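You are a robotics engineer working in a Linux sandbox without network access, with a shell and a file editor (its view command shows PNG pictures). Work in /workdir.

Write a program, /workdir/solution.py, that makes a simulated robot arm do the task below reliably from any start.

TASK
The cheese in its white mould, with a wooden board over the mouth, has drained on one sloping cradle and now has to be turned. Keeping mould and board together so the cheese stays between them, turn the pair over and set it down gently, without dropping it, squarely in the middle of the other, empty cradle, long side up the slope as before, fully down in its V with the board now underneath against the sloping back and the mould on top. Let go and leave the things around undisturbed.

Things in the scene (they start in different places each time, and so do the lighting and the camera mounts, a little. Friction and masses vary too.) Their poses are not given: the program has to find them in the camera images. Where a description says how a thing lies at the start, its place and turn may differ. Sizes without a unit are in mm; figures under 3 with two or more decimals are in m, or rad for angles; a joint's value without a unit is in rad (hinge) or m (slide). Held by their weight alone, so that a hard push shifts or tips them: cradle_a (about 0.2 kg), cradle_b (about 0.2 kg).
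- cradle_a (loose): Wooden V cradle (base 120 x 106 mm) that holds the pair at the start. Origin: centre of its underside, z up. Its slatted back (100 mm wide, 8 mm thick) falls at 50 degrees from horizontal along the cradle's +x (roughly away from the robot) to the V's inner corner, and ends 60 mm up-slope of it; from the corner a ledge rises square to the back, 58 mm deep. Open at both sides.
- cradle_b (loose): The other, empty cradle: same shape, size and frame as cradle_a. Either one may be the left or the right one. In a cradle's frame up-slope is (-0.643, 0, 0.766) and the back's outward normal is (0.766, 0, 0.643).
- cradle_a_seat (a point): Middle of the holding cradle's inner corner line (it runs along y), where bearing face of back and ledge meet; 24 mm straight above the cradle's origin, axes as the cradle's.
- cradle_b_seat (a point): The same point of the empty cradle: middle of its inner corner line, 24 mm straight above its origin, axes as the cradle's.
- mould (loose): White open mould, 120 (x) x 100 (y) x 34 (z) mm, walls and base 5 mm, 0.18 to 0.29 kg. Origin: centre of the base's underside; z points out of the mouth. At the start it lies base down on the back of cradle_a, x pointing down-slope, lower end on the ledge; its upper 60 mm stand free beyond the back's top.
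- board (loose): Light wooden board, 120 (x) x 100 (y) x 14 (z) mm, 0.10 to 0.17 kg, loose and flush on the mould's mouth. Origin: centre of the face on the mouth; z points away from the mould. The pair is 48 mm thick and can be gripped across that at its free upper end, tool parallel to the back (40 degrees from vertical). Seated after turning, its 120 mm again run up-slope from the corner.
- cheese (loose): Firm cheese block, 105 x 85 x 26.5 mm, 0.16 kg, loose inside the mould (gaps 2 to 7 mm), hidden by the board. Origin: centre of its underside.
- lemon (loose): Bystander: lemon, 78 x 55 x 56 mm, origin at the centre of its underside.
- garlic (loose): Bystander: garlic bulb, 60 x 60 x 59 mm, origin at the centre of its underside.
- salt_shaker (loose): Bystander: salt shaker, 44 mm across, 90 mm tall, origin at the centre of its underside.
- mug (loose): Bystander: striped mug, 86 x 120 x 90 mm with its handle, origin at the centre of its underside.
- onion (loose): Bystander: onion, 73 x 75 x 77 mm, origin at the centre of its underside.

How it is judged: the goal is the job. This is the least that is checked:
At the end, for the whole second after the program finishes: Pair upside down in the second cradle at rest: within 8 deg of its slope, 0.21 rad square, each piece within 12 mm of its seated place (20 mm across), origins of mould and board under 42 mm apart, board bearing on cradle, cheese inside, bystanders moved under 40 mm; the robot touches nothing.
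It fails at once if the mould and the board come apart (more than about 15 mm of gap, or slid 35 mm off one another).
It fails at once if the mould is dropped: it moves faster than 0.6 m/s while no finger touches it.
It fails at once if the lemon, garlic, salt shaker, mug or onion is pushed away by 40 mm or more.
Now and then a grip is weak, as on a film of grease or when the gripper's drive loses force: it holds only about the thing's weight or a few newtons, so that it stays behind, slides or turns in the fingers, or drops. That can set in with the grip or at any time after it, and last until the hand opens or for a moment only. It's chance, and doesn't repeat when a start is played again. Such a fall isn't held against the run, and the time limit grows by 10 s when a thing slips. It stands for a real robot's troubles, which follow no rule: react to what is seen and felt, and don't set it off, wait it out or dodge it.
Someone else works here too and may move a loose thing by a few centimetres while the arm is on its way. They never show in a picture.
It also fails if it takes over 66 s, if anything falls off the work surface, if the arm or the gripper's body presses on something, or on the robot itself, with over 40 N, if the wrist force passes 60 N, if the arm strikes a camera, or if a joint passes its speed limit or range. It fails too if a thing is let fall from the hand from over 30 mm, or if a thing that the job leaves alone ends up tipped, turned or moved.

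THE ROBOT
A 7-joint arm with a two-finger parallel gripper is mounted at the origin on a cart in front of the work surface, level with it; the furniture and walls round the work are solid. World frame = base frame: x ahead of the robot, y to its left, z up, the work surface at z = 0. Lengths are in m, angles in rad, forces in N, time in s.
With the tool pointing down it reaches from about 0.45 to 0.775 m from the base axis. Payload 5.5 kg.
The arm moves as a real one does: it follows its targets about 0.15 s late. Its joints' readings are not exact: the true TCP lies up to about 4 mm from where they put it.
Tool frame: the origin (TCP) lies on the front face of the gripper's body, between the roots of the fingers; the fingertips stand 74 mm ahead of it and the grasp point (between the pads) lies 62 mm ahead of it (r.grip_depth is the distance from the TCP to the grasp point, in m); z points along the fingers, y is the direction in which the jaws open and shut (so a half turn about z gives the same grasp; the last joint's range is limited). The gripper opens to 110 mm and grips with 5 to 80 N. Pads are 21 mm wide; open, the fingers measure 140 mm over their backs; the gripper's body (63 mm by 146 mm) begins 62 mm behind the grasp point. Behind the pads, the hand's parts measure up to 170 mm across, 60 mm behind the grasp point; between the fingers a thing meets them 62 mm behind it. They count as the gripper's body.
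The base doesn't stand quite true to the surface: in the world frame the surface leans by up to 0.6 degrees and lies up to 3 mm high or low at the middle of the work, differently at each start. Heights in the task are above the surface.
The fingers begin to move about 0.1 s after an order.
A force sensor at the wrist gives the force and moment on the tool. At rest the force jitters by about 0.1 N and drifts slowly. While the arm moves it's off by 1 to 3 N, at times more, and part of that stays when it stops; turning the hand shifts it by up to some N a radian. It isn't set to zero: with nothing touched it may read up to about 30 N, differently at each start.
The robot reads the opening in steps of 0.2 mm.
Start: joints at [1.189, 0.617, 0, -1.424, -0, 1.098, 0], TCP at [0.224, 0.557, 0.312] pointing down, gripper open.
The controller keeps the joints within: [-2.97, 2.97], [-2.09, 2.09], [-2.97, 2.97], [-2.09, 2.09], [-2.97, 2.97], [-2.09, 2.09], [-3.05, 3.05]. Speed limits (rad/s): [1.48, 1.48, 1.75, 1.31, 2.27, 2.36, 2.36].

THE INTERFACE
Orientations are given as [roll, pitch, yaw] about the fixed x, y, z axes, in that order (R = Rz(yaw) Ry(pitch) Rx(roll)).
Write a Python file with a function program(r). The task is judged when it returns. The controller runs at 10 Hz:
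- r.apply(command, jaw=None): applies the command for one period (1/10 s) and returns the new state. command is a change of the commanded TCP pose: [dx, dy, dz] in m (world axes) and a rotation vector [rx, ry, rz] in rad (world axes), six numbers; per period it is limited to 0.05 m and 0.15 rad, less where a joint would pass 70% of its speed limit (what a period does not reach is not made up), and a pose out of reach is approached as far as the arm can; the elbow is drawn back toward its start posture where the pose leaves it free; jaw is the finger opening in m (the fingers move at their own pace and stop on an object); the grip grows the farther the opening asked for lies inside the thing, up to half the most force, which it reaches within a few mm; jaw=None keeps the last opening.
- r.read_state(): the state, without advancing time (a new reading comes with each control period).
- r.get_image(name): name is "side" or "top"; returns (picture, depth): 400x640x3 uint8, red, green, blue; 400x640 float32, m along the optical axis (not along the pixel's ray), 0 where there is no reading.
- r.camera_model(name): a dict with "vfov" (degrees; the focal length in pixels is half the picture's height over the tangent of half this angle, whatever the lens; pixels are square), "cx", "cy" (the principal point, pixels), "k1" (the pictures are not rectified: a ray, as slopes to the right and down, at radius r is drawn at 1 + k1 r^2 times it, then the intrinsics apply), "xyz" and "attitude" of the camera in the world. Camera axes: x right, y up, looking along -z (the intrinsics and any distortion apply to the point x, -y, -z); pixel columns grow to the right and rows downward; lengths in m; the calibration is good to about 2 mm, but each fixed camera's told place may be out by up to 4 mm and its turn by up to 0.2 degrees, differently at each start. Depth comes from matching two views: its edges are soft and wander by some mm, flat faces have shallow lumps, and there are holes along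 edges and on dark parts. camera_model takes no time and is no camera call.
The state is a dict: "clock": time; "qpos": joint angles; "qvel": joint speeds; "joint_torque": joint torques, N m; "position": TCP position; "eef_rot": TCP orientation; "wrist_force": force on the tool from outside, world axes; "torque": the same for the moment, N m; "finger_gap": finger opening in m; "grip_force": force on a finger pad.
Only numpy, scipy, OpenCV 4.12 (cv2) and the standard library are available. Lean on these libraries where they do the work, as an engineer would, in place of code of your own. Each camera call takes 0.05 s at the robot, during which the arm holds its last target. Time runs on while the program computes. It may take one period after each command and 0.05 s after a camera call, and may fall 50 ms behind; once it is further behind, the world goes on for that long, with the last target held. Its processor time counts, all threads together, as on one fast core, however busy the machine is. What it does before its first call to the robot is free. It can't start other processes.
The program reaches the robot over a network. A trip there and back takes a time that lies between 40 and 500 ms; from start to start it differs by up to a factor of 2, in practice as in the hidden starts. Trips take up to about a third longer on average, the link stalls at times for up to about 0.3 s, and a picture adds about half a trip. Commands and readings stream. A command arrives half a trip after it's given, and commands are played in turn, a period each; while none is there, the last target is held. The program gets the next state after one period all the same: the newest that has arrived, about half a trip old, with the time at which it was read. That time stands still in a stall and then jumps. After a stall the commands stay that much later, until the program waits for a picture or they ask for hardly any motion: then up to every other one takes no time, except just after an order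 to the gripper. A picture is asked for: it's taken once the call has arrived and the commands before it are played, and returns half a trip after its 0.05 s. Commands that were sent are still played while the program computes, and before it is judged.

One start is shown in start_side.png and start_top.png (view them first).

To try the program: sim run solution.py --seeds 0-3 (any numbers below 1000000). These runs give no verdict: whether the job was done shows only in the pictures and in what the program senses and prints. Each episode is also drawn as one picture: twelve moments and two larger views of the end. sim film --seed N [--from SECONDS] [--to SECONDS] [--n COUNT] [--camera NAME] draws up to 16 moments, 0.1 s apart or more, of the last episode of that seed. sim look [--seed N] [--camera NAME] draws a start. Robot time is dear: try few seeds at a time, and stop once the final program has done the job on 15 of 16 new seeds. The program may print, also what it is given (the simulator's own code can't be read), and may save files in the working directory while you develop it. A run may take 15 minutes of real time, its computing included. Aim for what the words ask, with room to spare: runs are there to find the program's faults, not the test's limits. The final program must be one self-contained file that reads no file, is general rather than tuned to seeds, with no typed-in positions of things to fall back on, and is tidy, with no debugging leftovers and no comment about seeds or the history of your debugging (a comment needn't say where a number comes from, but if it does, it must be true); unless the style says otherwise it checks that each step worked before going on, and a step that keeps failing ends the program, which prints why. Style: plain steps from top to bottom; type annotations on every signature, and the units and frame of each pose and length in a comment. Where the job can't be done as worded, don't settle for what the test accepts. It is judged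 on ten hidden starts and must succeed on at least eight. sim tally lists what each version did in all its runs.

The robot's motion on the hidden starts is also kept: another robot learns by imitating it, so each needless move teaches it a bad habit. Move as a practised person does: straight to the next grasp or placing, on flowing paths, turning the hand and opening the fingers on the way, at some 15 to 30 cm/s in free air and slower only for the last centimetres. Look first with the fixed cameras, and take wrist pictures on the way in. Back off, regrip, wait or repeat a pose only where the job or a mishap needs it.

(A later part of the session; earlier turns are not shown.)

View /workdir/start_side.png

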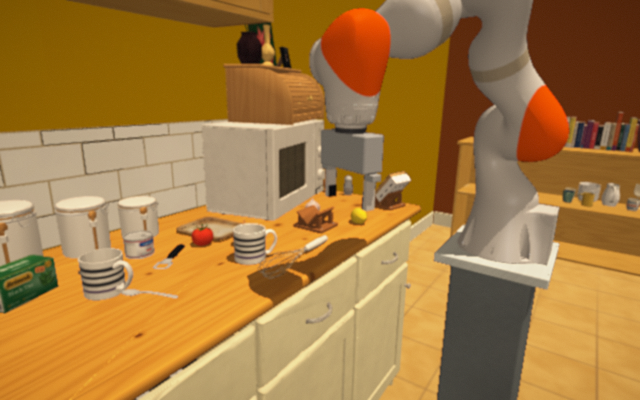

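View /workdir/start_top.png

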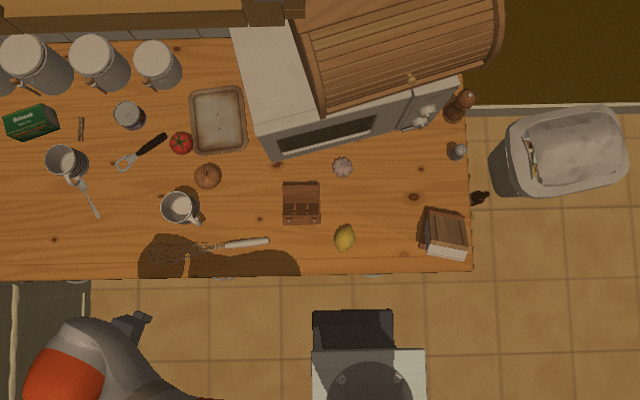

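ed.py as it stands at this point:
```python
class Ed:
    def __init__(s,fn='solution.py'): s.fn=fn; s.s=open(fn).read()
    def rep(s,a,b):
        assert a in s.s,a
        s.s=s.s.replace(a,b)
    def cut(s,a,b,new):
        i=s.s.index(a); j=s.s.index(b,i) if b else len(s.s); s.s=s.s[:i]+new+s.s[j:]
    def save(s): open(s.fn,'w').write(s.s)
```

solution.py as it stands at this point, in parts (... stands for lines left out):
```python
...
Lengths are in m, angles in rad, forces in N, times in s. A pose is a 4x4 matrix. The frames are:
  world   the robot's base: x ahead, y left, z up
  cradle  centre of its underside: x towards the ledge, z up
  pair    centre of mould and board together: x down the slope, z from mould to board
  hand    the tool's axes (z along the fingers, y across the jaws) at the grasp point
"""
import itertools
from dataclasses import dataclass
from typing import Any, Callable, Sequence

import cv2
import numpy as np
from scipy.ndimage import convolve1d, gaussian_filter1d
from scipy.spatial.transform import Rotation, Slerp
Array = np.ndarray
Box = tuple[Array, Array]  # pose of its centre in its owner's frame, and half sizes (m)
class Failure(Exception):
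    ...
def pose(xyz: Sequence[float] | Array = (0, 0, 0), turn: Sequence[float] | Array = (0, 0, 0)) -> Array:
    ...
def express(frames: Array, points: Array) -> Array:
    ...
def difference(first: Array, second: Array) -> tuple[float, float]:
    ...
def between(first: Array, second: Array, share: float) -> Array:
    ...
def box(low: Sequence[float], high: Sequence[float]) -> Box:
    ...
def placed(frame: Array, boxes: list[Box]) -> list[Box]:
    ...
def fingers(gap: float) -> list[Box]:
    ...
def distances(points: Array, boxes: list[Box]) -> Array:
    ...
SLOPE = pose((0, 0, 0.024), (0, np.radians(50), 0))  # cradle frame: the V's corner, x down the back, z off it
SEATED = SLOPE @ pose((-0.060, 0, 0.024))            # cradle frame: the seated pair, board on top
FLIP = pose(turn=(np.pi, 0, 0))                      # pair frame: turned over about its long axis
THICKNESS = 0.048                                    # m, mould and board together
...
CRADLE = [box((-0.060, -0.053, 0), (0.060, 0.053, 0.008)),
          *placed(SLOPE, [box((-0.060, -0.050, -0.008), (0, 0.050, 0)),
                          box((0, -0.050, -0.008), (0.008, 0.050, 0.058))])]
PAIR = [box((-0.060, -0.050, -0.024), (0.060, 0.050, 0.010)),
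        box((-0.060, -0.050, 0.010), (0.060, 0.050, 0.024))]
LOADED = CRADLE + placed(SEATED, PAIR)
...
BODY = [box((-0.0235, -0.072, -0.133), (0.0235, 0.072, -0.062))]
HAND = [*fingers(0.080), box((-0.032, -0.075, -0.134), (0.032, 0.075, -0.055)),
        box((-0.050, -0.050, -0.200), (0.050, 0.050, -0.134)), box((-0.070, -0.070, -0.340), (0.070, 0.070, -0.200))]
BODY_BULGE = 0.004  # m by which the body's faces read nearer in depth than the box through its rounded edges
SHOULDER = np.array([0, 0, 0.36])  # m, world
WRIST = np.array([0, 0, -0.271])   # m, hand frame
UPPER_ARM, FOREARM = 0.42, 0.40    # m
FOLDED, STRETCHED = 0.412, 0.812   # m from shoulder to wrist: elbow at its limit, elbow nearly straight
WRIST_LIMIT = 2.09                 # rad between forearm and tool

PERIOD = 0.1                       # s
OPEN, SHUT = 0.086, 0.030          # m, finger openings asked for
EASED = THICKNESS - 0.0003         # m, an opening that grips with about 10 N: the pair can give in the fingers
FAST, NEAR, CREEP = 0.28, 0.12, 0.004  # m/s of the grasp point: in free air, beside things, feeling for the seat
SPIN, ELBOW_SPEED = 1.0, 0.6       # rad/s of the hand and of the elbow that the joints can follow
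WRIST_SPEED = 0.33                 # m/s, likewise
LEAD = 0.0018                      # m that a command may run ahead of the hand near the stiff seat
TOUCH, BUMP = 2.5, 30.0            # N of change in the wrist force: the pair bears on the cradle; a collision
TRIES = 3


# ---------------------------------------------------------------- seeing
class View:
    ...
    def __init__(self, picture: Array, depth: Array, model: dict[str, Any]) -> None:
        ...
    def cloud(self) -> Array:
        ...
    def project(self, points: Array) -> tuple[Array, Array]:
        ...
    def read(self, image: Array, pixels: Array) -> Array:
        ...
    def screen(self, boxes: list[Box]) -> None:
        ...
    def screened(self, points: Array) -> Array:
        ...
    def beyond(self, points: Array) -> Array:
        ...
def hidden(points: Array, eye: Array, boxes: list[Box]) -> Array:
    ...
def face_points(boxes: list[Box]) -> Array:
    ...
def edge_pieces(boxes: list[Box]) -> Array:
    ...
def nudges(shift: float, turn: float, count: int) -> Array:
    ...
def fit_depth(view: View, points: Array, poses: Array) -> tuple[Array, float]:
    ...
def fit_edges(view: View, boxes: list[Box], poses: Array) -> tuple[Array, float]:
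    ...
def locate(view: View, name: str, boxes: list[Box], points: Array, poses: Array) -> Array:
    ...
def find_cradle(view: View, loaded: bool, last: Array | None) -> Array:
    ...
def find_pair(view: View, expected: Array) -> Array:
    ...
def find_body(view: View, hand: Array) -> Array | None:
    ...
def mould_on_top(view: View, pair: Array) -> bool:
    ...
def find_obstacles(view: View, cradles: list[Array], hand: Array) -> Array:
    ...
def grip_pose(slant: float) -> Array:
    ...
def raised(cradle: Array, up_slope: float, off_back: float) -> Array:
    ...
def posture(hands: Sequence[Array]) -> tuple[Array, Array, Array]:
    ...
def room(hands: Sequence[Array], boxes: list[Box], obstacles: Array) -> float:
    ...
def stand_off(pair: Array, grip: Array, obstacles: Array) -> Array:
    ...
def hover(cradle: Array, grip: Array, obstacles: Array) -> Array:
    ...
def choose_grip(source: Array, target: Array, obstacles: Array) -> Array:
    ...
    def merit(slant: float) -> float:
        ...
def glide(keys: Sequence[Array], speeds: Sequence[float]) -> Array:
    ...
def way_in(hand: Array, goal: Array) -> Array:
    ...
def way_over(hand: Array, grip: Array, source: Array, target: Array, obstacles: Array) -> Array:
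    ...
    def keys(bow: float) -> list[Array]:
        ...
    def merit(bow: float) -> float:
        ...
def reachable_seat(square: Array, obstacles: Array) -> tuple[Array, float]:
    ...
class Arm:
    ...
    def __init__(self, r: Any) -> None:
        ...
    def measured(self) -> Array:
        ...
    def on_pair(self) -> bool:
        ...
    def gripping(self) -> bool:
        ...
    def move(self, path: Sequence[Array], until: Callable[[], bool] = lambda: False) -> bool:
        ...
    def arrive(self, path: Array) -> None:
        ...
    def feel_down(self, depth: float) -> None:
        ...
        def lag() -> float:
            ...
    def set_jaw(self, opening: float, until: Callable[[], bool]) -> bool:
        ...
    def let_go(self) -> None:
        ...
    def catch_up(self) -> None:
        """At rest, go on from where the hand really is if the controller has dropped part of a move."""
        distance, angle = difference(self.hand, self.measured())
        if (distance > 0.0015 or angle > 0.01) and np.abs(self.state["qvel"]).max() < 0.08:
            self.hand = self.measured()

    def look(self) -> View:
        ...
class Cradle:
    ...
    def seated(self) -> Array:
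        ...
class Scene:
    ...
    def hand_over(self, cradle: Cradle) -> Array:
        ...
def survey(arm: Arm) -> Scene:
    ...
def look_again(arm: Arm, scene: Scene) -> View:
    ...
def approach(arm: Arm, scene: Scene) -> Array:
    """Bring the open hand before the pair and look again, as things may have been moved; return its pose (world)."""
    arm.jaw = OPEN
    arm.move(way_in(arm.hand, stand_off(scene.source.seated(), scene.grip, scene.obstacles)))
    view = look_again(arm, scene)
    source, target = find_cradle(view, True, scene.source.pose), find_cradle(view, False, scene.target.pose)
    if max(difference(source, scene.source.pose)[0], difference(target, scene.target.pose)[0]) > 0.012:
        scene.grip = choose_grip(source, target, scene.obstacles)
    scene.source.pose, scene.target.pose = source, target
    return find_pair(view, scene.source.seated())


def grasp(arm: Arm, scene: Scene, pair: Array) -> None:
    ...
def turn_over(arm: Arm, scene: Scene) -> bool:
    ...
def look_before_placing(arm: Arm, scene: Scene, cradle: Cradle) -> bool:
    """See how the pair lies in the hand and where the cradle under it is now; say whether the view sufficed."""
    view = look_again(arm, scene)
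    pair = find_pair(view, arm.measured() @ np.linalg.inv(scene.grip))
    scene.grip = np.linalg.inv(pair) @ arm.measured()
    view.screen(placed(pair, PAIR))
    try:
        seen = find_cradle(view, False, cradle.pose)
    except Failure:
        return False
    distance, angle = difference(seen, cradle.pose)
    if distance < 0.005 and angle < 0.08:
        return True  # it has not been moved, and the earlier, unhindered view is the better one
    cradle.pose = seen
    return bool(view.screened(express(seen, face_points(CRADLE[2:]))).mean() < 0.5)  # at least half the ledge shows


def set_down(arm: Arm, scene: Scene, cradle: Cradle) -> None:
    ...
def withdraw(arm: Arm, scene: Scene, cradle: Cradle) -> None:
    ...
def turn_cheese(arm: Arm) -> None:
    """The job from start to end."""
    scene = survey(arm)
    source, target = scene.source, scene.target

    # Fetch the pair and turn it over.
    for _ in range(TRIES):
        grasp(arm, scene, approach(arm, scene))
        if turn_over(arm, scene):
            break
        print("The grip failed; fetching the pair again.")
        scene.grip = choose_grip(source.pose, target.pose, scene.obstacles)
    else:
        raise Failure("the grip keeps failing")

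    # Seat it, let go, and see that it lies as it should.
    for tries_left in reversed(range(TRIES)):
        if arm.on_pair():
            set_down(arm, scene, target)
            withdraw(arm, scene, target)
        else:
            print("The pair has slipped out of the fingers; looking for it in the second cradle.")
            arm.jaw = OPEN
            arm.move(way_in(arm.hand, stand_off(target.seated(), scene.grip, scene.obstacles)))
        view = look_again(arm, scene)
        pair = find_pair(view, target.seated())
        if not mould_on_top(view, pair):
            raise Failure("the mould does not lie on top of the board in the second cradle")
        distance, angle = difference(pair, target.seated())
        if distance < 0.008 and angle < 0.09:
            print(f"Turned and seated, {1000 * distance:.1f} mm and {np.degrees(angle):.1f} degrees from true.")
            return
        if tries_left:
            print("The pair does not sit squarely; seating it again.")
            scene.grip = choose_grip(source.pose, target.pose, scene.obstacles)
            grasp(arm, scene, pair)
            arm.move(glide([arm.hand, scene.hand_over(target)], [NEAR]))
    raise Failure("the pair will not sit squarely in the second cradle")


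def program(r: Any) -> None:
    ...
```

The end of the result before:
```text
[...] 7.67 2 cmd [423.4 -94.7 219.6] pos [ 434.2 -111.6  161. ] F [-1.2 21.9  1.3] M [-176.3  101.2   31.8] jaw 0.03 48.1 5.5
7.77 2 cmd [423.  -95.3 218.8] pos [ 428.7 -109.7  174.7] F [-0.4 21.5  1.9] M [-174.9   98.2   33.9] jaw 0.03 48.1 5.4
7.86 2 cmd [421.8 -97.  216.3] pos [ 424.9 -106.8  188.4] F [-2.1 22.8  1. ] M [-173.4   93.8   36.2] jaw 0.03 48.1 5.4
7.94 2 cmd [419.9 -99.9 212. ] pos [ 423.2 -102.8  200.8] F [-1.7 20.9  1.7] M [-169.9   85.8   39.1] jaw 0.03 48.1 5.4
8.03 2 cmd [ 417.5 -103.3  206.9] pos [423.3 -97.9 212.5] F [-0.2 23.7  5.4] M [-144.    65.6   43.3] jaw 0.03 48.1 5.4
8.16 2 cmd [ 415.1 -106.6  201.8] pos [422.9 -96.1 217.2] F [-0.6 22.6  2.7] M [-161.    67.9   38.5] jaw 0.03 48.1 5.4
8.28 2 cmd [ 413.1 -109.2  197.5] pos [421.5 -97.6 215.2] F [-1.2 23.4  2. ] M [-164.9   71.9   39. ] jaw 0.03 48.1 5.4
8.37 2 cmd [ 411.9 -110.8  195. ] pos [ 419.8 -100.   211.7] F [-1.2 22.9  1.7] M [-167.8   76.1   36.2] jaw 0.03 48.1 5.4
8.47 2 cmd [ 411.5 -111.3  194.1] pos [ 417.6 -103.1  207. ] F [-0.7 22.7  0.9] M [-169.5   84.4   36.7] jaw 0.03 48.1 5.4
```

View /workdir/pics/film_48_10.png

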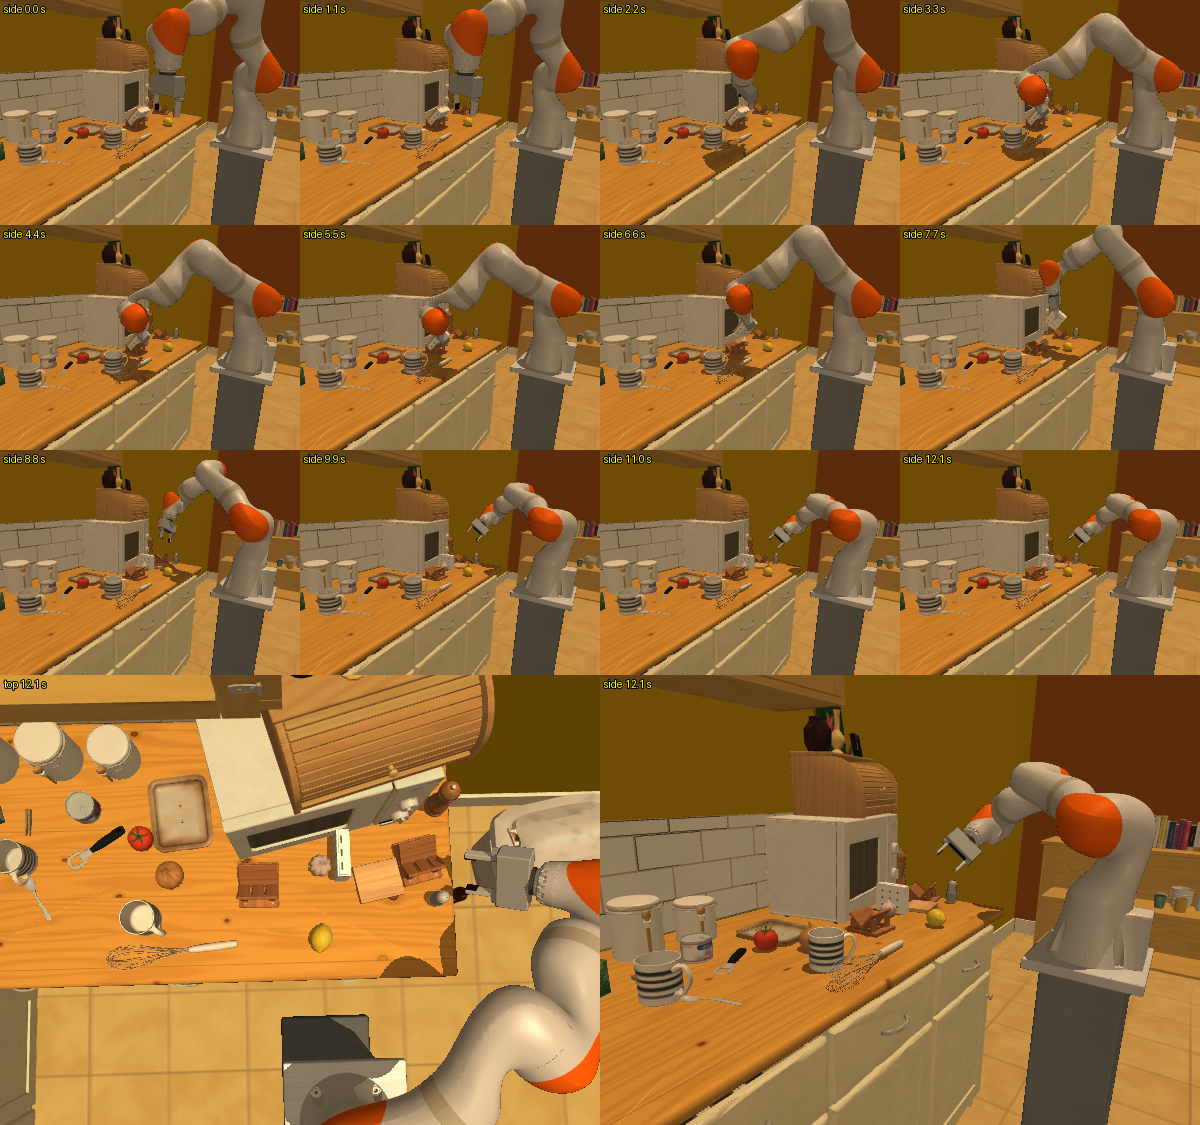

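```bash
cd /workdir; python3 - <<'E'
from ed import Ed
e=Ed()
e.rep("SPIN, ELBOW_SPEED = 1.0, 0.6 ","SPIN, ELBOW_SPEED = 1.15, 0.7"); e.rep("WRIST_SPEED = 0.33","WRIST_SPEED = 0.37")
e.rep("""        if (distance > 0.0015 or angle > 0.01) and np.abs(self.state["qvel"]).max() < 0.08:""","""        to_come = 0.2 * np.abs(self.state["qvel"]).max()  # rad that a joint may yet turn, as the arm follows late
        if distance > 0.0015 + to_come * STRETCHED or angle > 0.01 + 2 * to_come:""")
e.rep("distance < 0.005 and angle < 0.08","distance < 0.007 and angle < 0.1")
e.rep("distance < 0.008 and angle < 0.09","distance < 0.009 and angle < 0.09")
e.rep("""    source, target = find_cradle(view, True, scene.source.pose), find_cradle(view, False, scene.target.pose)
""","""    source, target = find_cradle(view, True, scene.source.pose), scene.target.pose
    with suppress(Failure):  # the arm may hide it; it is looked for again before the pair is set down
        target = find_cradle(view, False, target)
""")
e.rep("from dataclasses","from contextlib import suppress\nfrom dataclasses")
e.save()
E
python3 - <<'E'
import pickle,glob
from solution import *
for fn in glob.glob('data/r_*.pkl'):
    L=pickle.load(open(fn,'rb'))
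    for f in L['fits']:
        if 'empty' in f[1] and f[0]>1 and hasattr(f[5],'shape'):
            v=View(*L['imgs'][f[0]][0],L['m']); v.eye=f[4]; v.mask=f[5]; print(fn[7:13],f[0],round(v.screened(express(f[3],face_points(CRADLE[2:]))).mean(),2),end=' | ')
E
echo; cat solution.py; awk 'length>120{print FILENAME": "FNR}' solution.py
```

```text
428330 2 0.23 | 432336 2 0.37 | 427678 2 0.67 | 427678 3 0.13 | 425667 2 0.32 | 425667 3 0.93 | 457779 2 0.34 | 418500 2 0.48 | 418500 3 0.88 | 453740 2 0.28 | 453740 3 0.0 | 453740 4 0.33 | 440614 2 0.5 | 440614 3 0.88 | 422131 2 0.46 | 441639 2 0.39 | 441639 3 0.84 | 418211 2 0.39 | 418211 3 0.88 | 456214 2 0.36 | 
"""Turn the cheese: lift mould and board out of one cradle, turn them over, seat them in the other.

The hand pinches the pair across its thickness at the free upper end. The tool lies parallel to the
cradle's back but is slanted sideways in that plane: straight down the slope, the wrist would have to
come nearer to the shoulder than the elbow can fold. The turn is half a roll about the pair's long axis.

Lengths are in m, angles in rad, forces in N, times in s. A pose is a 4x4 matrix. The frames are:
  world   the robot's base: x ahead, y left, z up
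  cradle  centre of its underside: x towards the ledge, z up
  pair    centre of mould and board together: x down the slope, z from mould to board
  hand    the tool's axes (z along the fingers, y across the jaws) at the grasp point
"""
import itertools
from contextlib import suppress
from dataclasses import dataclass
from typing import Any, Callable, Sequence

import cv2
import numpy as np
from scipy.ndimage import convolve1d, gaussian_filter1d
from scipy.spatial.transform import Rotation, Slerp

Array = np.ndarray
Box = tuple[Array, Array]  # pose of its centre in its owner's frame, and half sizes (m)


class Failure(Exception):
    """A step cannot be done; the message says why."""


# ---------------------------------------------------------------- geometry

def pose(xyz: Sequence[float] | Array = (0, 0, 0), turn: Sequence[float] | Array = (0, 0, 0)) -> Array:
    """Pose(s) from a shift (m) and a rotation vector (rad), both in the parent frame."""
    xyz, turn = np.broadcast_arrays(np.array(xyz, float), np.array(turn, float))
    out = np.tile(np.eye(4), xyz.shape[:-1] + (1, 1))
    out[..., :3, :3] = Rotation.from_rotvec(turn.copy()).as_matrix()
    out[..., :3, 3] = xyz
    return out


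def express(frames: Array, points: Array) -> Array:
    """Points (m) given in the frame(s), expressed in the parent frame."""
    return points @ np.swapaxes(frames[..., :3, :3], -1, -2) + frames[..., None, :3, 3]


def difference(first: Array, second: Array) -> tuple[float, float]:
    """Distance (m) and angle (rad) between two poses given in the same frame."""
    angle = Rotation.from_matrix(first[:3, :3].T @ second[:3, :3]).magnitude()
    return float(np.linalg.norm(first[:3, 3] - second[:3, 3])), float(angle)


def between(first: Array, second: Array, share: float) -> Array:
    """The pose that lies a share of the way from the first to the second, in their frame."""
    turn = Rotation.from_matrix(first[:3, :3].T @ second[:3, :3]).as_rotvec()
    return pose(share * (second - first)[:3, 3]) @ first @ pose(turn=share * turn)


def box(low: Sequence[float], high: Sequence[float]) -> Box:
    """The box between two corners (m, in its owner's frame)."""
    return pose(np.add(low, high) / 2), np.subtract(high, low) / 2


def placed(frame: Array, boxes: list[Box]) -> list[Box]:
    """Boxes given in the frame, expressed in its parent frame."""
    return [(frame @ centre, half) for centre, half in boxes]


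def fingers(gap: float) -> list[Box]:
    """The two fingers (hand frame) at an opening (m)."""
    return [(pose((0, side * (gap / 2 + 0.0075), -0.025)), np.array([0.011, 0.0075, 0.037])) for side in (-1, 1)]


def distances(points: Array, boxes: list[Box]) -> Array:
    """Distance (m) from each point to the nearest box; both in the same frame."""
    outside = [np.abs((points - centre[:3, 3]) @ centre[:3, :3]) - half for centre, half in boxes]
    return np.linalg.norm(np.maximum(outside, 0), axis=-1).min(0)


# ---------------------------------------------------------------- the things and the robot

SLOPE = pose((0, 0, 0.024), (0, np.radians(50), 0))  # cradle frame: the V's corner, x down the back, z off it
SEATED = SLOPE @ pose((-0.060, 0, 0.024))            # cradle frame: the seated pair, board on top
FLIP = pose(turn=(np.pi, 0, 0))                      # pair frame: turned over about its long axis
THICKNESS = 0.048                                    # m, mould and board together

# Shapes (m): the cradle and the loaded cradle in the cradle frame, mould and board in the pair frame.
CRADLE = [box((-0.060, -0.053, 0), (0.060, 0.053, 0.008)),
          *placed(SLOPE, [box((-0.060, -0.050, -0.008), (0, 0.050, 0)),
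                          box((0, -0.050, -0.008), (0.008, 0.050, 0.058))])]
PAIR = [box((-0.060, -0.050, -0.024), (0.060, 0.050, 0.010)),
        box((-0.060, -0.050, 0.010), (0.060, 0.050, 0.024))]
LOADED = CRADLE + placed(SEATED, PAIR)

# Shapes (m, hand frame): the gripper's body as the camera shows it, and the room that hand and wrist need.
BODY = [box((-0.0235, -0.072, -0.133), (0.0235, 0.072, -0.062))]
HAND = [*fingers(0.080), box((-0.032, -0.075, -0.134), (0.032, 0.075, -0.055)),
        box((-0.050, -0.050, -0.200), (0.050, 0.050, -0.134)), box((-0.070, -0.070, -0.340), (0.070, 0.070, -0.200))]
BODY_BULGE = 0.004  # m by which the body's faces read nearer in depth than the box through its rounded edges

SHOULDER = np.array([0, 0, 0.36])  # m, world
WRIST = np.array([0, 0, -0.271])   # m, hand frame
UPPER_ARM, FOREARM = 0.42, 0.40    # m
FOLDED, STRETCHED = 0.412, 0.812   # m from shoulder to wrist: elbow at its limit, elbow nearly straight
WRIST_LIMIT = 2.09                 # rad between forearm and tool

PERIOD = 0.1                       # s
OPEN, SHUT = 0.086, 0.030          # m, finger openings asked for
EASED = THICKNESS - 0.0003         # m, an opening that grips with about 10 N: the pair can give in the fingers
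FAST, NEAR, CREEP = 0.28, 0.12, 0.004  # m/s of the grasp point: in free air, beside things, feeling for the seat
SPIN, ELBOW_SPEED = 1.15, 0.7      # rad/s of the hand and of the elbow that the joints can follow
WRIST_SPEED = 0.37                 # m/s, likewise
LEAD = 0.0018                      # m that a command may run ahead of the hand near the stiff seat
TOUCH, BUMP = 2.5, 30.0            # N of change in the wrist force: the pair bears on the cradle; a collision
TRIES = 3


# ---------------------------------------------------------------- seeing

class View:
    """One picture from the top camera, with its depth levelled so that the work surface lies at z = 0."""

    def __init__(self, picture: Array, depth: Array, model: dict[str, Any]) -> None:
        self.picture, self.depth, self.k1 = picture, depth, model["k1"]
        self.eye = np.array(model["xyz"])  # m, world
        self.axes = Rotation.from_euler("xyz", model["attitude"]).as_matrix() * (1, -1, -1)  # right, down, ahead
        self.focal = depth.shape[0] / 2 / np.tan(np.radians(model["vfov"]) / 2)  # pixels
        self.centre = np.array([model["cx"], model["cy"]])  # pixels
        self.mask = np.zeros(depth.shape, np.uint8)
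        # Two hue channels and a faint brightness channel, so that shadows make weaker edges than things do.
        mix = np.float32([[-1, 1, 0], [-0.5, 0, 0.5], [0.1, 0.1, 0.05]])
        self.tones = cv2.transform(np.log(picture.astype(np.float32) + 10), mix)
        cloud, plane = self.cloud(), np.zeros(3)
        basis = np.c_[self.project(cloud)[0], np.ones(len(cloud))]
        for band in (0.025, 0.012, 0.008):  # m, how near to the plane a point must be to count as work surface
            flat = np.abs(cloud[:, 2] - basis @ plane) < band
            plane = np.linalg.lstsq(basis[flat], cloud[flat, 2], rcond=None)[0]
        rows, columns = np.ogrid[:depth.shape[0], :depth.shape[1]]
        self.depth = depth * self.eye[2] / (self.eye[2] - plane[0] * columns - plane[1] * rows - plane[2])

    def cloud(self) -> Array:
        """The points seen (m, world) in the sector in front of the robot where the arm can work."""
        rows, columns = 2 * np.array(np.nonzero(self.depth[::2, ::2]))
        drawn = (np.c_[columns, rows] - self.centre) / self.focal
        slopes = drawn / (1 + self.k1 * (drawn ** 2).sum(1, keepdims=True))
        points = self.eye + np.c_[slopes, np.ones(len(slopes))] @ self.axes.T * self.depth[rows, columns, None]
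        reach = np.hypot(points[:, 0], points[:, 1])
        return points[(reach > 0.35) & (reach < 0.90) & (points[:, 0] > 0.5 * np.abs(points[:, 1]))]

    def project(self, points: Array) -> tuple[Array, Array]:
        """Pixels (column, row) and depths (m) of points (m, world)."""
        local = (points - self.eye) @ self.axes
        slopes = local[..., :2] / local[..., 2:]
        bend = 1 + self.k1 * (slopes[..., :1] ** 2 + slopes[..., 1:] ** 2)
        return self.centre + self.focal * slopes * bend, local[..., 2]

    def read(self, image: Array, pixels: Array) -> Array:
        """The image's values at the nearest pixels."""
        index = np.rint(pixels).astype(int)
        return image[index[..., 1].clip(0, image.shape[0] - 1), index[..., 0].clip(0, image.shape[1] - 1)]

    def screen(self, boxes: list[Box]) -> None:
        """From now on disregard the part of the picture that these boxes (world) cover, and two pixels round it."""
        for centre, half in boxes:
            corners = self.project(express(centre, half * np.array(list(itertools.product((-1, 1), repeat=3)))))[0]
            outline = cv2.convexHull(np.rint(corners).astype(np.int32))
            cv2.fillConvexPoly(self.mask, outline, 1)
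            cv2.polylines(self.mask, [outline], True, 1, thickness=4)

    def screened(self, points: Array) -> Array:
        """Whether each point (m, world) is drawn in a disregarded part of the picture."""
        return self.read(self.mask, self.project(points)[0]) > 0

    def beyond(self, points: Array) -> Array:
        """How far (m) behind each point (m, world) the surface seen lies; NaN where there is no reading."""
        pixels, depths = self.project(points)
        seen = self.read(self.depth, pixels)
        return np.where((seen > 0) & (self.read(self.mask, pixels) == 0), seen - depths, np.nan)


def hidden(points: Array, eye: Array, boxes: list[Box]) -> Array:
    """Whether a box stands between each point and the eye (m, all in the same frame)."""
    blocked = np.zeros(points.shape[:-1], bool)
    for centre, half in boxes:
        start = (points - centre[:3, 3]) @ centre[:3, :3]
        ray = (eye - points) @ centre[:3, :3] + 1e-12
        ends = np.array([(side * (half - 0.0003) - start) / ray for side in (-1, 1)])
        blocked |= ends.min(0).max(-1).clip(0) < ends.max(0).min(-1)
    return blocked


def face_points(boxes: list[Box]) -> Array:
    """Points about 16 mm apart on the boxes' faces (m, in their owner's frame)."""
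    points = []
    for (centre, half), axis in itertools.product(boxes, range(3)):
        ticks = [size * ((2 * np.arange(n) + 1) / n - 1) for size, n in zip(half, np.ceil(half / 0.008))]
        ticks[axis] = np.array([-half[axis], half[axis]])
        points.append(express(centre, np.array(list(itertools.product(*ticks)))))
    return np.vstack(points)


def edge_pieces(boxes: list[Box]) -> Array:
    """The boxes' longer edges in pieces of about 20 mm, 7 points each (m, in their owner's frame)."""
    pieces = []
    for (centre, half), axis, signs in itertools.product(boxes, range(3), itertools.product((-1, 1), repeat=2)):
        count = round(half[axis] / 0.010)
        if count >= 2:
            line = np.tile(np.insert(signs, axis, 0) * half, (7 * count, 1))
            line[:, axis] = np.linspace(-1, 1, 7 * count) * (half[axis] - 0.003)
            pieces.append(express(centre, line).reshape(count, 7, 3))
    return np.vstack(pieces)


def nudges(shift: float, turn: float, count: int) -> Array:
    """A grid of poses: shifted in x and y by up to shift (m) and turned about z by up to turn (rad)."""
    ticks = np.linspace(-1, 1, count)
    grid = np.array(list(itertools.product(ticks, ticks, ticks if turn else [0])))
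    return pose(grid * (shift, shift, 0), grid * (0, 0, turn))


def fit_depth(view: View, points: Array, poses: Array) -> tuple[Array, float]:
    """Of the poses (world), the one that lays the points (m, own frame) on the surface seen, and its misfit (0..1)."""
    for sample in (np.random.default_rng(0).permutation(points)[:24], points):
        beyond = view.beyond(express(poses, sample)) / 0.025
        misfits = np.nan_to_num(np.abs(beyond.clip(-0.85, 1)), nan=0.65).mean(-1)  # unseen: between a hit and a miss
        poses = poses[np.argsort(misfits)[:400]]
    return poses[0], float(misfits.min())


def fit_edges(view: View, boxes: list[Box], poses: Array) -> tuple[Array, float]:
    """Of a grid of poses (world), the one that lays the boxes' edges on the picture's, and how well it stands out.

    A pose that is no better than its neighbours scores 1.
    """
    # Keep the pieces of edge that can be seen from the middle pose of the grid.
    guess, pieces = poses[len(poses) // 2], edge_pieces(boxes)
    points, solid = express(guess, pieces), placed(guess, boxes)
    shown = ~(hidden(points, view.eye, solid) | (view.beyond(points) < -0.035)).any(1)
    pieces, points = pieces[shown], points[shown]
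    if not shown.any():
        return guess, 0.0

    # The outline is surer to show than an edge between two faces.
    rays = points[:, 3] - view.eye
    aside = np.cross(rays, points[:, -1] - points[:, 0])
    aside *= 0.0015 / np.linalg.norm(aside, axis=1, keepdims=True)
    weights = np.where(hidden(points[:, 3] + 0.2 * rays + np.array([aside, -aside]), view.eye, solid).all(0), 0.3, 1)

    # Measure the contrast across each piece, up to 10 pixels to either side in steps of 1/8.
    pixels = view.project(points)[0]
    along = pixels[:, -1] - pixels[:, 0]
    across = along[:, ::-1] * (1, -1) / np.linalg.norm(along, axis=1, keepdims=True)
    probes = (pixels[:, :, None] + across[:, None, None] * np.linspace(-10, 10, 161)[:, None]).astype(np.float32)
    tones = cv2.remap(view.tones, probes.reshape(-1, 161, 2), None, cv2.INTER_LINEAR).reshape(-1, 7, 161, 3)
    contrast = np.sqrt(np.linalg.norm(gaussian_filter1d(tones.mean(1), 4, axis=1, order=1), axis=2))
    clear = ~view.read(view.mask, probes).any(1)
    if not clear.any():
        return guess, 0.0
    contrast = np.where(clear, contrast / contrast[clear].mean(), 1)

    # Score each pose by the contrast where it puts the pieces.
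    shifts = ((view.project(express(poses, pieces[:, 3]))[0] - pixels[:, 3]) * across).sum(-1)
    rows, columns = np.arange(len(pieces)), np.rint(8 * shifts + 80).astype(int).clip(0, 160)
    best = (contrast[rows, columns] @ weights).argmax()
    weights = weights * clear[rows, columns[best]]
    return poses[best], float(contrast[rows, columns[best]] @ weights / max(weights.sum(), 6))


def locate(view: View, name: str, boxes: list[Box], points: Array, poses: Array) -> Array:
    """A thing's pose (world): the best of the poses by depth, refined in its own x-y plane by its edges."""
< truncated lines 272-423 >
...in keys:
        wrist = express(key, WRIST[None])[0, :2]
        key[:2, 3] += wrist * max(0, 0.46 / np.linalg.norm(wrist) - 1)
        key[2, 3] = max(key[2, 3], 0.23)
    return glide([hand, *keys, above, goal], [FAST] * 5)


def way_over(hand: Array, grip: Array, source: Array, target: Array, obstacles: Array) -> Array:
    """A path of hand poses (world) that draws the pair out, turns it over and holds it above the target cradle."""
    out, over = hover(source, grip, obstacles), hover(target, FLIP @ grip, obstacles)
    roll = -np.sign(grip[1, 2]) * np.pi  # the way round that takes the wrist over the top
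    load = HAND + placed(np.linalg.inv(grip), PAIR)

    def keys(bow: float) -> list[Array]:
        arc = [pose((bow * rise, 0, 0.05 * rise)) @ between(out, over, share) @ pose(turn=(roll * share, 0, 0))
               for share, rise in ((0.08, 0.55), (0.28, 0.9), (0.5, 1), (0.72, 0.85), (0.92, 0.35))]
        return [pair @ grip for pair in (out, *arc, over @ FLIP)]

    def merit(bow: float) -> float:
        return room(keys(bow)[2:-2], load, obstacles) - 0.05 * abs(bow)

    bow = max((0, -0.03, -0.06, 0.03, 0.06), key=merit)  # m along world x, at the middle of the way
    return glide([hand, between(hand, out @ grip, 0.4), *keys(bow)], [NEAR] + [FAST] * 7)


def reachable_seat(square: Array, obstacles: Array) -> tuple[Array, float]:
    """The hand's pose (world) for seating the pair, from the one (world) that holds it square in the V.

    Also the angle (rad) by which the pair must then pivot between the pads: none, unless it has turned
    in the fingers or the cradle has been moved so far that the arm cannot hold it square.
    """
    for pivot in sorted(np.radians(np.arange(-27, 28, 3)), key=abs):
        hand = square @ pose(turn=(0, pivot, 0))
        if room([hand, pose((0, 0, 0.025)) @ hand], HAND, obstacles) > 0.001:
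            return hand, float(abs(pivot))
    raise Failure("the arm cannot bring the pair, as it now holds it, into the cradle")


# ---------------------------------------------------------------- moving

class Arm:
    """The robot, commanded by poses of the hand (world)."""

    def __init__(self, r: Any) -> None:
        self.r, self.state, self.jaw = r, r.read_state(), OPEN
        self.tcp = pose((0, 0, -r.grip_depth))  # hand frame
        self.hand = self.measured()  # world, as last commanded

    def measured(self) -> Array:
        """The hand's pose (world) in the newest reading."""
        turn = Rotation.from_euler("xyz", self.state["eef_rot"]).as_rotvec()
        return pose(self.state["position"], turn) @ np.linalg.inv(self.tcp)

    def on_pair(self) -> bool:
        """Whether something as thick as the pair is between the fingers."""
        return abs(self.state["finger_gap"] - THICKNESS) < 0.005

    def gripping(self) -> bool:
        """Whether the fingers press firmly on the pair."""
        return self.on_pair() and self.state["grip_force"] > 25

    def move(self, path: Sequence[Array], until: Callable[[], bool] = lambda: False) -> bool:
        """Step through hand poses (world), one a period; stop early, and say so, once the condition holds."""
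        forces = [self.state["wrist_force"]]  # N, world
        for hand in path:
            shift = ((hand - self.hand) @ self.tcp)[:3, 3]
            turn = Rotation.from_matrix(hand[:3, :3] @ self.hand[:3, :3].T).as_rotvec()
            self.state, self.hand = self.r.apply(np.r_[shift, turn], jaw=self.jaw), hand
            forces = forces[-4:] + [self.state["wrist_force"]]
            if until():
                return True
            if np.any(shift) and np.linalg.norm(forces[-1] - forces[0]) > BUMP:
                raise Failure("the hand ran into something")
        return False

    def arrive(self, path: Array) -> None:
        """Step through hand poses (world) and make sure of the last, as the controller drops what it cannot reach."""
        goal = path[-1]
        for _ in range(TRIES):
            trail = np.vstack([[self.hand], path])[-12:]  # the readings run a few periods behind
            self.move(path)
            hand = self.measured()
            line = np.linspace(trail[:-1, :3, 3], trail[1:, :3, 3], 20)
            if (np.linalg.norm(line - hand[:3, 3], axis=-1).min() < 0.002
                    and min(difference(passed, hand)[1] for passed in trail) < 0.02):
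                return
            self.move([self.hand] * 8)
            self.catch_up()
            path = glide([self.hand, goal], [NEAR / 2])
        raise Failure("the arm cannot reach the pose it needs")

    def feel_down(self, depth: float) -> None:
        """Creep straight down by at most a depth (m), until the cradle takes the weight off the hand."""
        def lag() -> float:
            return (self.measured() - self.hand)[2, 3]

        self.move([self.hand] * 10, lambda: lag() < LEAD)
        floor, hanging = self.hand[2, 3] - depth, self.state["wrist_force"][2]
        for _ in range(int(2 * depth / CREEP / PERIOD)):
            if self.state["wrist_force"][2] - hanging > TOUCH or self.hand[2, 3] < floor:
                break
            self.move([pose((0, 0, -np.clip(LEAD - lag(), 0, CREEP * PERIOD))) @ self.hand])
        self.move([pose((0, 0, np.clip(lag(), 0, LEAD))) @ self.hand])

    def set_jaw(self, opening: float, until: Callable[[], bool]) -> bool:
        """Ask for an opening (m) and hold still until the condition holds, 1.2 s at most; say whether it did."""
        self.jaw = opening
        return self.move([self.hand] * 12, until)

    def let_go(self) -> None:
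        """Open the fingers."""
        if not self.set_jaw(OPEN, lambda: self.state["finger_gap"] > THICKNESS + 0.001 and self.state["grip_force"] < 1):
            raise Failure("the fingers do not open")

    def catch_up(self) -> None:
        """At rest, go on from where the hand really is if the controller has dropped part of a move."""
        distance, angle = difference(self.hand, self.measured())
        to_come = 0.2 * np.abs(self.state["qvel"]).max()  # rad that a joint may yet turn, as the arm follows late
        if distance > 0.0015 + to_come * STRETCHED or angle > 0.01 + 2 * to_come:
            self.hand = self.measured()

    def look(self) -> View:
        """Take a picture with the top camera."""
        picture, depth = self.r.get_image("top")
        self.state = self.r.read_state()
        self.catch_up()
        return View(picture, depth, self.r.camera_model("top"))


# ---------------------------------------------------------------- the job

@dataclass
class Cradle:
    """A cradle, and the way up that the pair belongs in it."""

    pose: Array  # world, as last seen
    lie: Array   # pair frame: no turn for board on top, FLIP for mould on top

    def seated(self) -> Array:
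        """The pose (world) of the pair when it is seated here."""
        return self.pose @ SEATED @ self.lie


@dataclass
class Scene:
    """What was last seen, and the grip chosen for it."""

    source: Cradle
    target: Cradle
    obstacles: Array  # points (m, world)
    grip: Array       # pose of the hand (pair frame)
    shift: Array      # m, world: what makes the top camera agree with the arm where it now works

    def hand_over(self, cradle: Cradle) -> Array:
        """The hand's pose (world) that holds the pair just clear of the cradle."""
        grip = cradle.lie @ self.grip
        return hover(cradle.pose, grip, self.obstacles) @ grip


def survey(arm: Arm) -> Scene:
    """Find both cradles and all that stands round them, and choose the grip."""
    view = arm.look()
    source, target = find_cradle(view, True, None), find_cradle(view, False, None)
    obstacles = find_obstacles(view, [source, target], arm.hand)
    grip = choose_grip(source, target, obstacles)
    return Scene(Cradle(source, np.eye(4)), Cradle(target, FLIP), obstacles, grip, np.zeros(3))


def look_again(arm: Arm, scene: Scene) -> View:
    """Take a picture, align the camera and the cradles' poses to the hand that shows in it, and screen the hand out."""
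    view = arm.look()
    hand = arm.measured()
    seen = find_body(view, hand)
    if seen is not None:
        for cradle in (scene.source, scene.target):
            cradle.pose = pose(hand[:3, 3] - seen - scene.shift) @ cradle.pose
        scene.shift = hand[:3, 3] - seen
    view.eye += scene.shift
    view.screen(placed(hand, BODY + fingers(arm.state["finger_gap"])))
    return view


def approach(arm: Arm, scene: Scene) -> Array:
    """Bring the open hand before the pair and look again, as things may have been moved; return its pose (world)."""
    arm.jaw = OPEN
    arm.move(way_in(arm.hand, stand_off(scene.source.seated(), scene.grip, scene.obstacles)))
    view = look_again(arm, scene)
    source, target = find_cradle(view, True, scene.source.pose), scene.target.pose
    with suppress(Failure):  # the arm may hide it; it is looked for again before the pair is set down
        target = find_cradle(view, False, target)
    if max(difference(source, scene.source.pose)[0], difference(target, scene.target.pose)[0]) > 0.012:
        scene.grip = choose_grip(source, target, scene.obstacles)
    scene.source.pose, scene.target.pose = source, target
    return find_pair(view, scene.source.seated())


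def grasp(arm: Arm, scene: Scene, pair: Array) -> None:
    """Slide the fingers over the pair (pose, world) and close them until they press firmly."""
    off_back = pose(0.003 * np.sign(pair[2, 2]) * pair[:3, 2])  # world: so that closing does not press on the cradle
    start, goal = stand_off(pair, scene.grip, scene.obstacles), off_back @ pair @ scene.grip
    arm.arrive(glide([arm.hand, start, between(start, goal, 0.7), goal], [NEAR, 0.2, NEAR]))
    for _ in range(TRIES):
        if arm.set_jaw(SHUT, arm.gripping):
            return
        arm.let_go()
    raise Failure("the fingers get no firm grip on mould and board")


def turn_over(arm: Arm, scene: Scene) -> bool:
    """Carry the pair over to the target cradle, turning it; False if the grip failed first and it stays behind."""
    path = way_over(arm.hand, scene.grip, scene.source.pose, scene.target.pose, scene.obstacles)
    early, rest = np.split(path, [len(path) // 2])
    if not arm.move(early, lambda: not arm.gripping()):
        arm.move(rest, lambda: not arm.on_pair())
        return True
    if arm.on_pair():  # still held, but weakly, and the cradle it came from is the nearer one
        arm.move(glide([arm.hand, scene.hand_over(scene.source)], [FAST]))
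    if arm.on_pair():
        set_down(arm, scene, scene.source)
        withdraw(arm, scene, scene.source)
    return False


def look_before_placing(arm: Arm, scene: Scene, cradle: Cradle) -> bool:
    """See how the pair lies in the hand and where the cradle under it is now; say whether the view sufficed."""
    view = look_again(arm, scene)
    pair = find_pair(view, arm.measured() @ np.linalg.inv(scene.grip))
    scene.grip = np.linalg.inv(pair) @ arm.measured()
    view.screen(placed(pair, PAIR))
    try:
        seen = find_cradle(view, False, cradle.pose)
    except Failure:
        return False
    distance, angle = difference(seen, cradle.pose)
    if distance < 0.007 and angle < 0.1:
        return True  # it has not been moved, and the earlier, unhindered view is the better one
    cradle.pose = seen
    return bool(view.screened(express(seen, face_points(CRADLE[2:]))).mean() < 0.5)  # at least half the ledge shows


def set_down(arm: Arm, scene: Scene, cradle: Cradle) -> None:
    """Lower the pair squarely into the cradle's V until it bears."""
    if not look_before_placing(arm, scene, cradle):
        print("The cradle is hidden under the pair; drawing back to see it.")
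        backs = [pose((0, 0, 0.02)) @ arm.hand @ pose((x, 0, -0.08)) for x in (0, -0.04, 0.04)]
        arm.move(glide([arm.hand, max(backs, key=lambda hand: room([hand], HAND, scene.obstacles))], [FAST]))
        if not look_before_placing(arm, scene, cradle):
            raise Failure("cannot make out the cradle under the pair")
    seat, pivot = reachable_seat(cradle.seated() @ scene.grip, scene.obstacles)
    height = 0.007 + 0.045 * pivot  # m above the seat at which the pair may first touch
    keys = [arm.hand, pose((0, 0, height + 0.020)) @ seat, pose((0, 0, height)) @ seat]
    if difference(arm.hand, scene.hand_over(cradle))[0] > 0.04:  # too far off to come in past the cradle's back
        keys.insert(1, scene.hand_over(cradle))
    arm.arrive(glide(keys, [FAST, 0.16, 0.08][1 - len(keys):]))
    arm.jaw = EASED
    arm.feel_down(height + 0.008)


def withdraw(arm: Arm, scene: Scene, cradle: Cradle) -> None:
    """Let go of the pair in the cradle and draw the fingers clear of it."""
    arm.let_go()
    pair = cradle.seated()
    arm.move(glide([arm.hand, stand_off(pair, np.linalg.inv(pair) @ arm.hand, scene.obstacles)], [0.2]))


def turn_cheese(arm: Arm) -> None:
    """The job from start to end."""
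    scene = survey(arm)
    source, target = scene.source, scene.target

    # Fetch the pair and turn it over.
    for _ in range(TRIES):
        grasp(arm, scene, approach(arm, scene))
        if turn_over(arm, scene):
            break
        print("The grip failed; fetching the pair again.")
        scene.grip = choose_grip(source.pose, target.pose, scene.obstacles)
    else:
        raise Failure("the grip keeps failing")

    # Seat it, let go, and see that it lies as it should.
    for tries_left in reversed(range(TRIES)):
        if arm.on_pair():
            set_down(arm, scene, target)
            withdraw(arm, scene, target)
        else:
            print("The pair has slipped out of the fingers; looking for it in the second cradle.")
            arm.jaw = OPEN
            arm.move(way_in(arm.hand, stand_off(target.seated(), scene.grip, scene.obstacles)))
        view = look_again(arm, scene)
        pair = find_pair(view, target.seated())
        if not mould_on_top(view, pair):
            raise Failure("the mould does not lie on top of the board in the second cradle")
        distance, angle = difference(pair, target.seated())
        if distance < 0.009 and angle < 0.09:
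            print(f"Turned and seated, {1000 * distance:.1f} mm and {np.degrees(angle):.1f} degrees from true.")
            return
        if tries_left:
            print("The pair does not sit squarely; seating it again.")
            scene.grip = choose_grip(source.pose, target.pose, scene.obstacles)
            grasp(arm, scene, pair)
            arm.move(glide([arm.hand, scene.hand_over(target)], [NEAR]))
    raise Failure("the pair will not sit squarely in the second cradle")


def program(r: Any) -> None:
    """Turn the cheese, or print why not."""
    try:
        turn_cheese(Arm(r))
    except Failure as why:
        print(f"Stopped: {why}.")
solution.py: 319
solution.py: 353
solution.py: 394
solution.py: 533
```

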